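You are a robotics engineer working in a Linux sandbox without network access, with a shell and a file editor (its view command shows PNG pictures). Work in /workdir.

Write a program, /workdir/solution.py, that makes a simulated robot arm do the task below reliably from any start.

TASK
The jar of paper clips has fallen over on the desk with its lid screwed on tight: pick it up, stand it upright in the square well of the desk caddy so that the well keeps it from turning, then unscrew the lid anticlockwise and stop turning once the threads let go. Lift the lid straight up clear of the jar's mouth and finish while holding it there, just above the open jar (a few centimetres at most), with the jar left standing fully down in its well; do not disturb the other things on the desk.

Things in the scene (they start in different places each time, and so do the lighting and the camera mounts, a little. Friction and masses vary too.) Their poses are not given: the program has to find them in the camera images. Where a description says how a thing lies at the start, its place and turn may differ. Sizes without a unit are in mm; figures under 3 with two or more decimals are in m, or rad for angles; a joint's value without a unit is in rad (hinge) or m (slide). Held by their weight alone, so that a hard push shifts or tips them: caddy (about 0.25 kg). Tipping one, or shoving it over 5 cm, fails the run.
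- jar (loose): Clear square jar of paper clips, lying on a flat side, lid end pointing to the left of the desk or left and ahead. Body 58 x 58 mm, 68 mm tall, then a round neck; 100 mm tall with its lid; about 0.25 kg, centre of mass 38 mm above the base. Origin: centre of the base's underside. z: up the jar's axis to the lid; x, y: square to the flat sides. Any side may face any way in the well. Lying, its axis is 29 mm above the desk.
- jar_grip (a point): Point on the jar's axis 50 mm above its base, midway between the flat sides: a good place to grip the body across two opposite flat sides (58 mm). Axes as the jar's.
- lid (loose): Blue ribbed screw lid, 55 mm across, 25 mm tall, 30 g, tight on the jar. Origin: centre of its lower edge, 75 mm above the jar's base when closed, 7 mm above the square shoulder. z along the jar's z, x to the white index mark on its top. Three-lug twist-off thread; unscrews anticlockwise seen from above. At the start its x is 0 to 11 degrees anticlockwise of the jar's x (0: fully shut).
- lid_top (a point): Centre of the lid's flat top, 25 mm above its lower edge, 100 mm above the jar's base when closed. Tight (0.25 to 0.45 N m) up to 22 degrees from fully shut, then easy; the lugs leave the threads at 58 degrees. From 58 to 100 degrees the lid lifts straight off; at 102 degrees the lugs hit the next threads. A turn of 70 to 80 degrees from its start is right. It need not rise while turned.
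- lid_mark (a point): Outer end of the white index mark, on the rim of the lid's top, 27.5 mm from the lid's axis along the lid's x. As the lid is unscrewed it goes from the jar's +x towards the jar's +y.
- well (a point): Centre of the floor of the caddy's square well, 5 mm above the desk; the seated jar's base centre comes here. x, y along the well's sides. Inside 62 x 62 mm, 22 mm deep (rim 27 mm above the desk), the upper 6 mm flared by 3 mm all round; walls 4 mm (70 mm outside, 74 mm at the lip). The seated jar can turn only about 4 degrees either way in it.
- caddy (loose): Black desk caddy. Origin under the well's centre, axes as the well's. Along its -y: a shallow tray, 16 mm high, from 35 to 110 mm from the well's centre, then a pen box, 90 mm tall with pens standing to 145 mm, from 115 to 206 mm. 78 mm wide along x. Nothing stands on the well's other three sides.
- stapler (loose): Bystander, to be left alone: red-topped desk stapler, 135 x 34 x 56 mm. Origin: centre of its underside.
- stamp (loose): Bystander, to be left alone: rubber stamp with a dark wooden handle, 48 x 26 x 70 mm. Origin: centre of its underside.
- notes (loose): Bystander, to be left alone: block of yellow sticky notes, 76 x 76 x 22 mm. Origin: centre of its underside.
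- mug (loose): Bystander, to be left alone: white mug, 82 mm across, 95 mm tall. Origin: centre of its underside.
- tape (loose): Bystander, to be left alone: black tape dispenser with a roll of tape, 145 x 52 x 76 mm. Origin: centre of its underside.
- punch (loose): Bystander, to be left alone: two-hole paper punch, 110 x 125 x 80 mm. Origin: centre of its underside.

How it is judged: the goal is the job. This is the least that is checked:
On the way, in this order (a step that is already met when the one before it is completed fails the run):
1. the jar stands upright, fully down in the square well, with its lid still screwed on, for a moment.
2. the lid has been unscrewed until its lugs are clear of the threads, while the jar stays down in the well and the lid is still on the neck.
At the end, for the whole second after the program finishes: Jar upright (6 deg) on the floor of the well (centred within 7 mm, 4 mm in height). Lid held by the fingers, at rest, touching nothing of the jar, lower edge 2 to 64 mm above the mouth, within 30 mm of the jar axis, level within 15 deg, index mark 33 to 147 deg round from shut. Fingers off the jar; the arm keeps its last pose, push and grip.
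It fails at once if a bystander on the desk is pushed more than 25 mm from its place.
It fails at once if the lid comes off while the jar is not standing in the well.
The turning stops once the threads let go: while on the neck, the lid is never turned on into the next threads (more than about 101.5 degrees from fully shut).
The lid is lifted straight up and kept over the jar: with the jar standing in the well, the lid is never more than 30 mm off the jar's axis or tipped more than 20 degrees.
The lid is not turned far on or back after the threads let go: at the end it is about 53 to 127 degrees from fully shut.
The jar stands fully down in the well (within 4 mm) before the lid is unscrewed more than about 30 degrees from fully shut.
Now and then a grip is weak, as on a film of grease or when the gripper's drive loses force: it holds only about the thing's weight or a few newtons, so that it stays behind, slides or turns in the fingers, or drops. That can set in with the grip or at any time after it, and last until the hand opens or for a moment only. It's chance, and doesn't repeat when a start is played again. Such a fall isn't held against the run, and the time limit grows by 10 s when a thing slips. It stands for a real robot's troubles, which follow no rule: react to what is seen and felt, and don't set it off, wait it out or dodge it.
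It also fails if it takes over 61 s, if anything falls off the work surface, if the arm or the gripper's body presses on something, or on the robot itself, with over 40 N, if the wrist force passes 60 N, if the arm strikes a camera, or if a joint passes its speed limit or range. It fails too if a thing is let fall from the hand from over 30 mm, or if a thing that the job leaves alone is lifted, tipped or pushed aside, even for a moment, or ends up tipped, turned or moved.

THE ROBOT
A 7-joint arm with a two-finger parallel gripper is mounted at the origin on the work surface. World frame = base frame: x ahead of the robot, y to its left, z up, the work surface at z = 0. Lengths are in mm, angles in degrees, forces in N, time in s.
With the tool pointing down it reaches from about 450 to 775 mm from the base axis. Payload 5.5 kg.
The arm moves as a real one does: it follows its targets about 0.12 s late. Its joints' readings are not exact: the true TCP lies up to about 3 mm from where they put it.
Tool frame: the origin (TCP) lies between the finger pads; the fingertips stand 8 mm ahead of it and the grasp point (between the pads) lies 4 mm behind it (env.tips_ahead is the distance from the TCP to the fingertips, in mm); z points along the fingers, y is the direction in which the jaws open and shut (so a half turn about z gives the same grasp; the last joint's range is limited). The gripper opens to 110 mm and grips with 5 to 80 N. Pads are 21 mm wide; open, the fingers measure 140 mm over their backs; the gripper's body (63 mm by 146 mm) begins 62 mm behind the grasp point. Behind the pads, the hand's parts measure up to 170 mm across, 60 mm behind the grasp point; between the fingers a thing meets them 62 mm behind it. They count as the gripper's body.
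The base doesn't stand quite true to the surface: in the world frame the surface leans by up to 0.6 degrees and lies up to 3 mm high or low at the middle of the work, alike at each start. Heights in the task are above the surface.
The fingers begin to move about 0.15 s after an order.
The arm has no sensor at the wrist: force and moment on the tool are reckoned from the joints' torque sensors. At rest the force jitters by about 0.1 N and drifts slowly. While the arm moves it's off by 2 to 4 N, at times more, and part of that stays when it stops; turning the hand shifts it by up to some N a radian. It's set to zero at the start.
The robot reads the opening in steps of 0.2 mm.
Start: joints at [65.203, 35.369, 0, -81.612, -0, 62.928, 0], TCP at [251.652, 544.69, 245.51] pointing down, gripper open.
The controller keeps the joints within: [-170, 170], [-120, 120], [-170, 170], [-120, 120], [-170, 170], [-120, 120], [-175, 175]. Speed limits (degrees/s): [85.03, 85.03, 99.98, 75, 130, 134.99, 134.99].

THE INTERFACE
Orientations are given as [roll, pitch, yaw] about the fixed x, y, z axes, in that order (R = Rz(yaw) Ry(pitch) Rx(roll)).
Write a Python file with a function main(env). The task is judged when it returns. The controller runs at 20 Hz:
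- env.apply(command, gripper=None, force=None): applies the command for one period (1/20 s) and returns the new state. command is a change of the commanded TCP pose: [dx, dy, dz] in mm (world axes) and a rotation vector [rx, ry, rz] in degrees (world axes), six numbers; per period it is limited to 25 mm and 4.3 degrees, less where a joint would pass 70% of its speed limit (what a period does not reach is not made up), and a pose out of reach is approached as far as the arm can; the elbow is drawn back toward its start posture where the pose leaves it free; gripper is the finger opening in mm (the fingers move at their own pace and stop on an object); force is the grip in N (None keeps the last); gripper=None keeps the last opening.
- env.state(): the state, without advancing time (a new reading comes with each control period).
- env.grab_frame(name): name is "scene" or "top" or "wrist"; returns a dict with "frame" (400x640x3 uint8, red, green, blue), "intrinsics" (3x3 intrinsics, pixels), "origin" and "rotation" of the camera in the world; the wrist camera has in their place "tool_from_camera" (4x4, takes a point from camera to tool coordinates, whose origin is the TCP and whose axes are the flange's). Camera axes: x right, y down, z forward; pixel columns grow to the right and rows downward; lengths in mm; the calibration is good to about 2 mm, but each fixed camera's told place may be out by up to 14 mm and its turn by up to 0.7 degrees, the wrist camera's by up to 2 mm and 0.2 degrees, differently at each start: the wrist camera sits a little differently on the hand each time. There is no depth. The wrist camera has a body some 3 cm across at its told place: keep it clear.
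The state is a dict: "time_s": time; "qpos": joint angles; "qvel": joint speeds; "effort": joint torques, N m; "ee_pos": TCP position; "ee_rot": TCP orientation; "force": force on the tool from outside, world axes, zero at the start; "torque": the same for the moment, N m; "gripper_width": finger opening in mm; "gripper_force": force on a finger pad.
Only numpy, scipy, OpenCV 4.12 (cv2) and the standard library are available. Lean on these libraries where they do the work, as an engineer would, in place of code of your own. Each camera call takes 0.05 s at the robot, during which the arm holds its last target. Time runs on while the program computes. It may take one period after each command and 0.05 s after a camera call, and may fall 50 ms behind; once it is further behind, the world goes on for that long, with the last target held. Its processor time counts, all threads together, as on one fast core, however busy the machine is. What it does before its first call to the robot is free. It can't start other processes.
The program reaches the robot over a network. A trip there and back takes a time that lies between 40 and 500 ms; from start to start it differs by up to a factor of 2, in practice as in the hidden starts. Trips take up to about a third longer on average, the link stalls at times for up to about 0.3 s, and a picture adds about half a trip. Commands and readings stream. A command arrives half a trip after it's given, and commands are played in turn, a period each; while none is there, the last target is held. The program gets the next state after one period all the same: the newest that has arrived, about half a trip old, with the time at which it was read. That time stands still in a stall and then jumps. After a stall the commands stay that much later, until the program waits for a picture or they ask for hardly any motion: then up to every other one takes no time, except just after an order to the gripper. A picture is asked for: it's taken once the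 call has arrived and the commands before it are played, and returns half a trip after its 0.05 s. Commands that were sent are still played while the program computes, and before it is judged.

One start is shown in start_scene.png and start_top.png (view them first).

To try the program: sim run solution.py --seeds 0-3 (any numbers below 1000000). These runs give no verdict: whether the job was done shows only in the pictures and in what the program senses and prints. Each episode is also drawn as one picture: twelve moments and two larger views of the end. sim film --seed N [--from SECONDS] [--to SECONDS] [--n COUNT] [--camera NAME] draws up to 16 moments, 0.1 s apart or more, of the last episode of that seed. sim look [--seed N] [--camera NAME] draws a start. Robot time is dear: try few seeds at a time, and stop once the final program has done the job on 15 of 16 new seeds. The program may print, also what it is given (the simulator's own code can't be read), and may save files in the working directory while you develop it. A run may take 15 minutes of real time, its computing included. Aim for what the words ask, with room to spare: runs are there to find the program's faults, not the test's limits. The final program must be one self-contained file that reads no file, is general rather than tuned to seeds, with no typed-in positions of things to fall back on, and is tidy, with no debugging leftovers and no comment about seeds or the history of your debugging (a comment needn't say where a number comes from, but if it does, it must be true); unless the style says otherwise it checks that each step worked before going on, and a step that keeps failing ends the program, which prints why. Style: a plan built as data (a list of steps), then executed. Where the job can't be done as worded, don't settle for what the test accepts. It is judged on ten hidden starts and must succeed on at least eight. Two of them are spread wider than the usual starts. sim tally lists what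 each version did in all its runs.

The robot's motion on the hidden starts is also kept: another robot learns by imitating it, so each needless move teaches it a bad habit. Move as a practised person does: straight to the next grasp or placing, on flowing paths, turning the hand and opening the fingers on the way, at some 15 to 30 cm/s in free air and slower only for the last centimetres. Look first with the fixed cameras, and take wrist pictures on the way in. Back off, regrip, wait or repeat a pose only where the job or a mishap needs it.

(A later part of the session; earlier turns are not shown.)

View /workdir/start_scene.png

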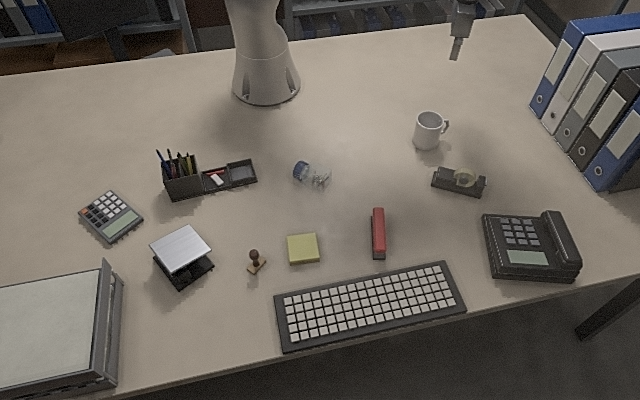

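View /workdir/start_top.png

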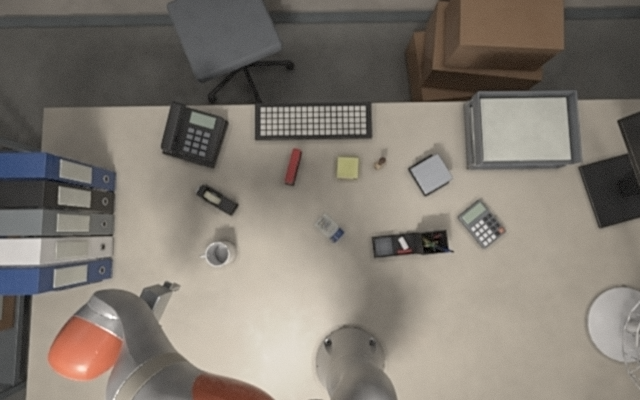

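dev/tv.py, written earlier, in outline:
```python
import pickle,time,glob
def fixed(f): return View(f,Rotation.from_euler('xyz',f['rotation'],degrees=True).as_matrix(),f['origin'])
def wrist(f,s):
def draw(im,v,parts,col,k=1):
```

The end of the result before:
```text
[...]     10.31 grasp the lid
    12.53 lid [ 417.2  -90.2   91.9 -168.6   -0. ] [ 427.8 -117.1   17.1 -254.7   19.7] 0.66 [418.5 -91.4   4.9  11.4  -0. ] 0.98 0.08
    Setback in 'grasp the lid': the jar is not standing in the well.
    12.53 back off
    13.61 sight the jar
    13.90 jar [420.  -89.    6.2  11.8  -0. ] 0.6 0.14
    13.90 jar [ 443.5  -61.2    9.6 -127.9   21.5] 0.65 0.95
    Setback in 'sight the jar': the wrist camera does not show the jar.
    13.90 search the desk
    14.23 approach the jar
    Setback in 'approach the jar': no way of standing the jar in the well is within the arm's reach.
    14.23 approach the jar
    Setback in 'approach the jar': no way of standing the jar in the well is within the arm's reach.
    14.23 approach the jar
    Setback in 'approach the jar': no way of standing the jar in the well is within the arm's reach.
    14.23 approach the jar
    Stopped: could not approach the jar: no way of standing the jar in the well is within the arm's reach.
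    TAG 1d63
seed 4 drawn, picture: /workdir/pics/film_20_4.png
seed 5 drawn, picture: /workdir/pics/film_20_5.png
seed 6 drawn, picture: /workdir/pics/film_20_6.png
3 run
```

```bash
cd /workdir; cat > dev/t3.py <<'E'
from tv import *
out=[]
for tag,idx in (('5354',(3,4,6)),('815d',(3,4,5)),('403c',(3,4,6)),('548a',(2,3,4)),('2a81',(3,4,5)),('1d63',(3,4,5))):
    log,pics,notes=pickle.load(open(f'data/run_{tag}.pkl','rb'))
    out.append(np.hstack([pics[i][1]['frame'][...,::-1] for i in idx]))
cv2.imwrite('pics/e.png',np.vstack(out[:3]));cv2.imwrite('pics/f.png',np.vstack(out[3:]))
E
python3 dev/t3.py
```

View /workdir/pics/e.png

View /workdir/pics/f.png

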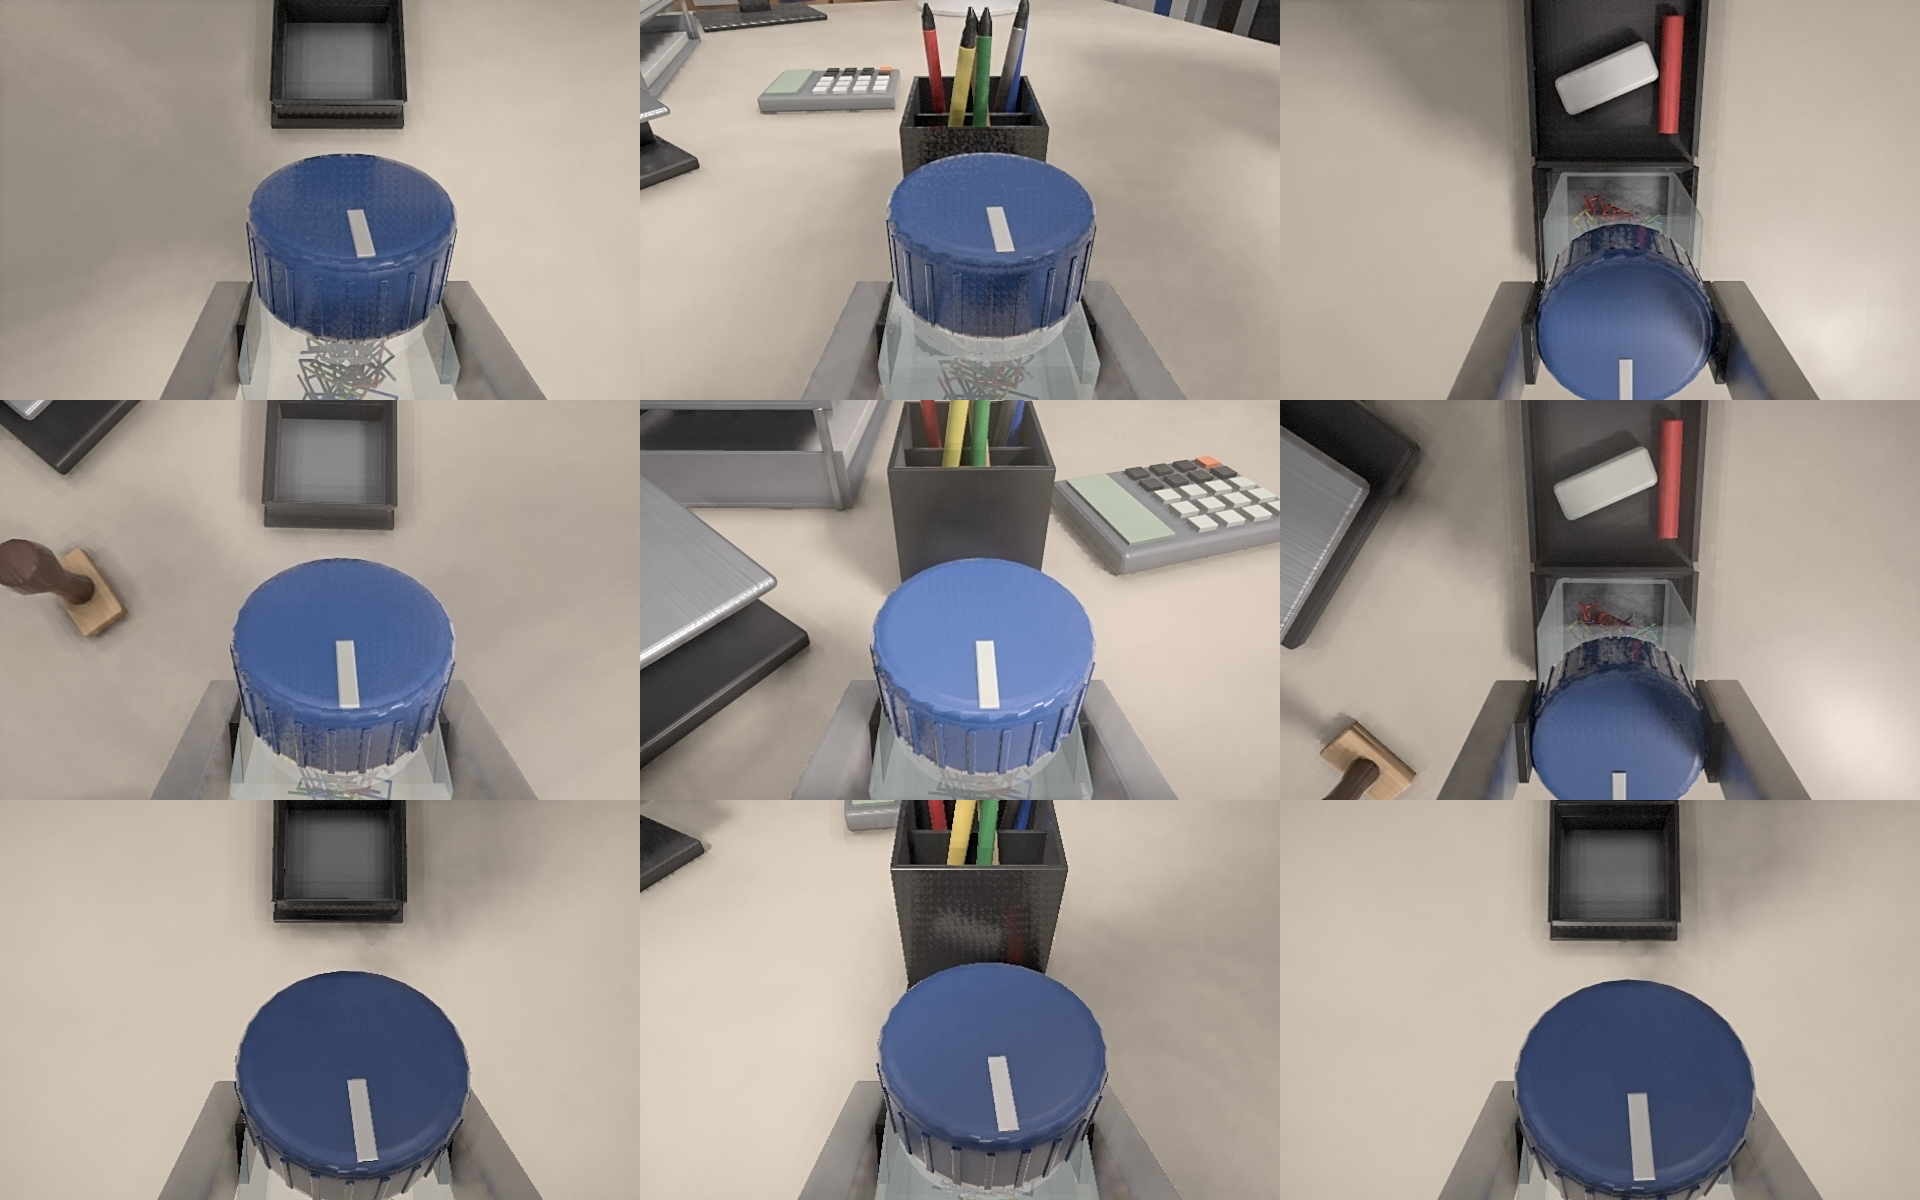

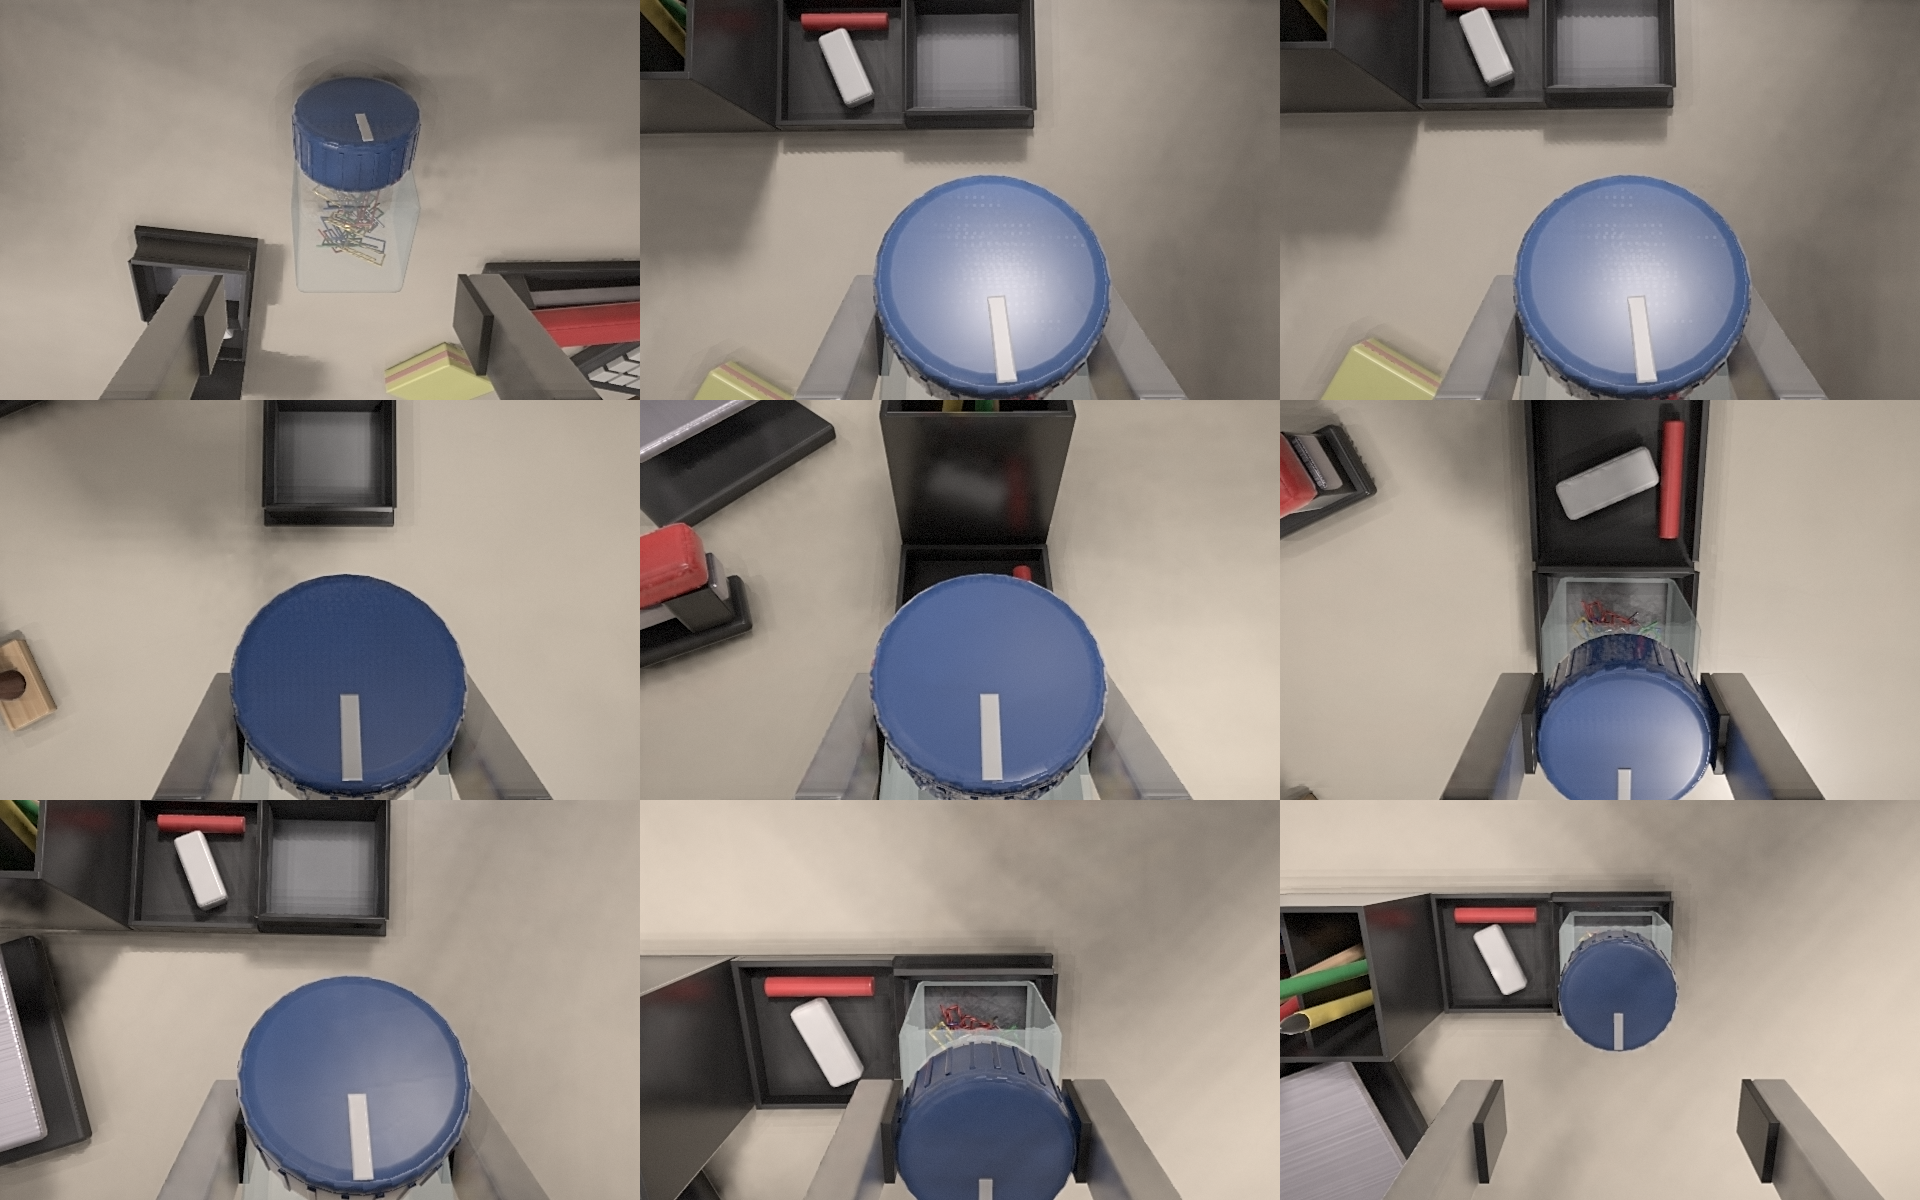

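```bash
cd /workdir; cat > dev/t3.py <<'E'
from tv import *
out=[]
for tag,i in (('5354',3),('815d',3),('403c',3),('403c',6),('815d',5),('1d63',4)):
    log,pics,notes=pickle.load(open(f'data/run_{tag}.pkl','rb'))
    _,f,s,_=pics[i];v=wrist(f,s)
    a=[a for _,n,a in notes if n==i+1 and a[0] in('held','lid')][0]
    pose=a[1] if a[0]=='held' else fit_lid(v,moved(a[1],z=-86),(4,4,4,0,0),(20,8,3)).pose
    im=cv2.resize(f['frame'][...,::-1],None,fx=2.4,fy=2.4,interpolation=cv2.INTER_CUBIC)
    draw(im,v,[placed(pose,LID),placed(pose,LID[80:]),placed(pose,BODY)],(0,255,0),2.4)
    out.append(im[350:,510:1160])
cv2.imwrite('pics/e.png',np.vstack([np.hstack(out[:3]),np.hstack(out[3:])]))
E
python3 dev/t3.py
```

View /workdir/pics/e.png

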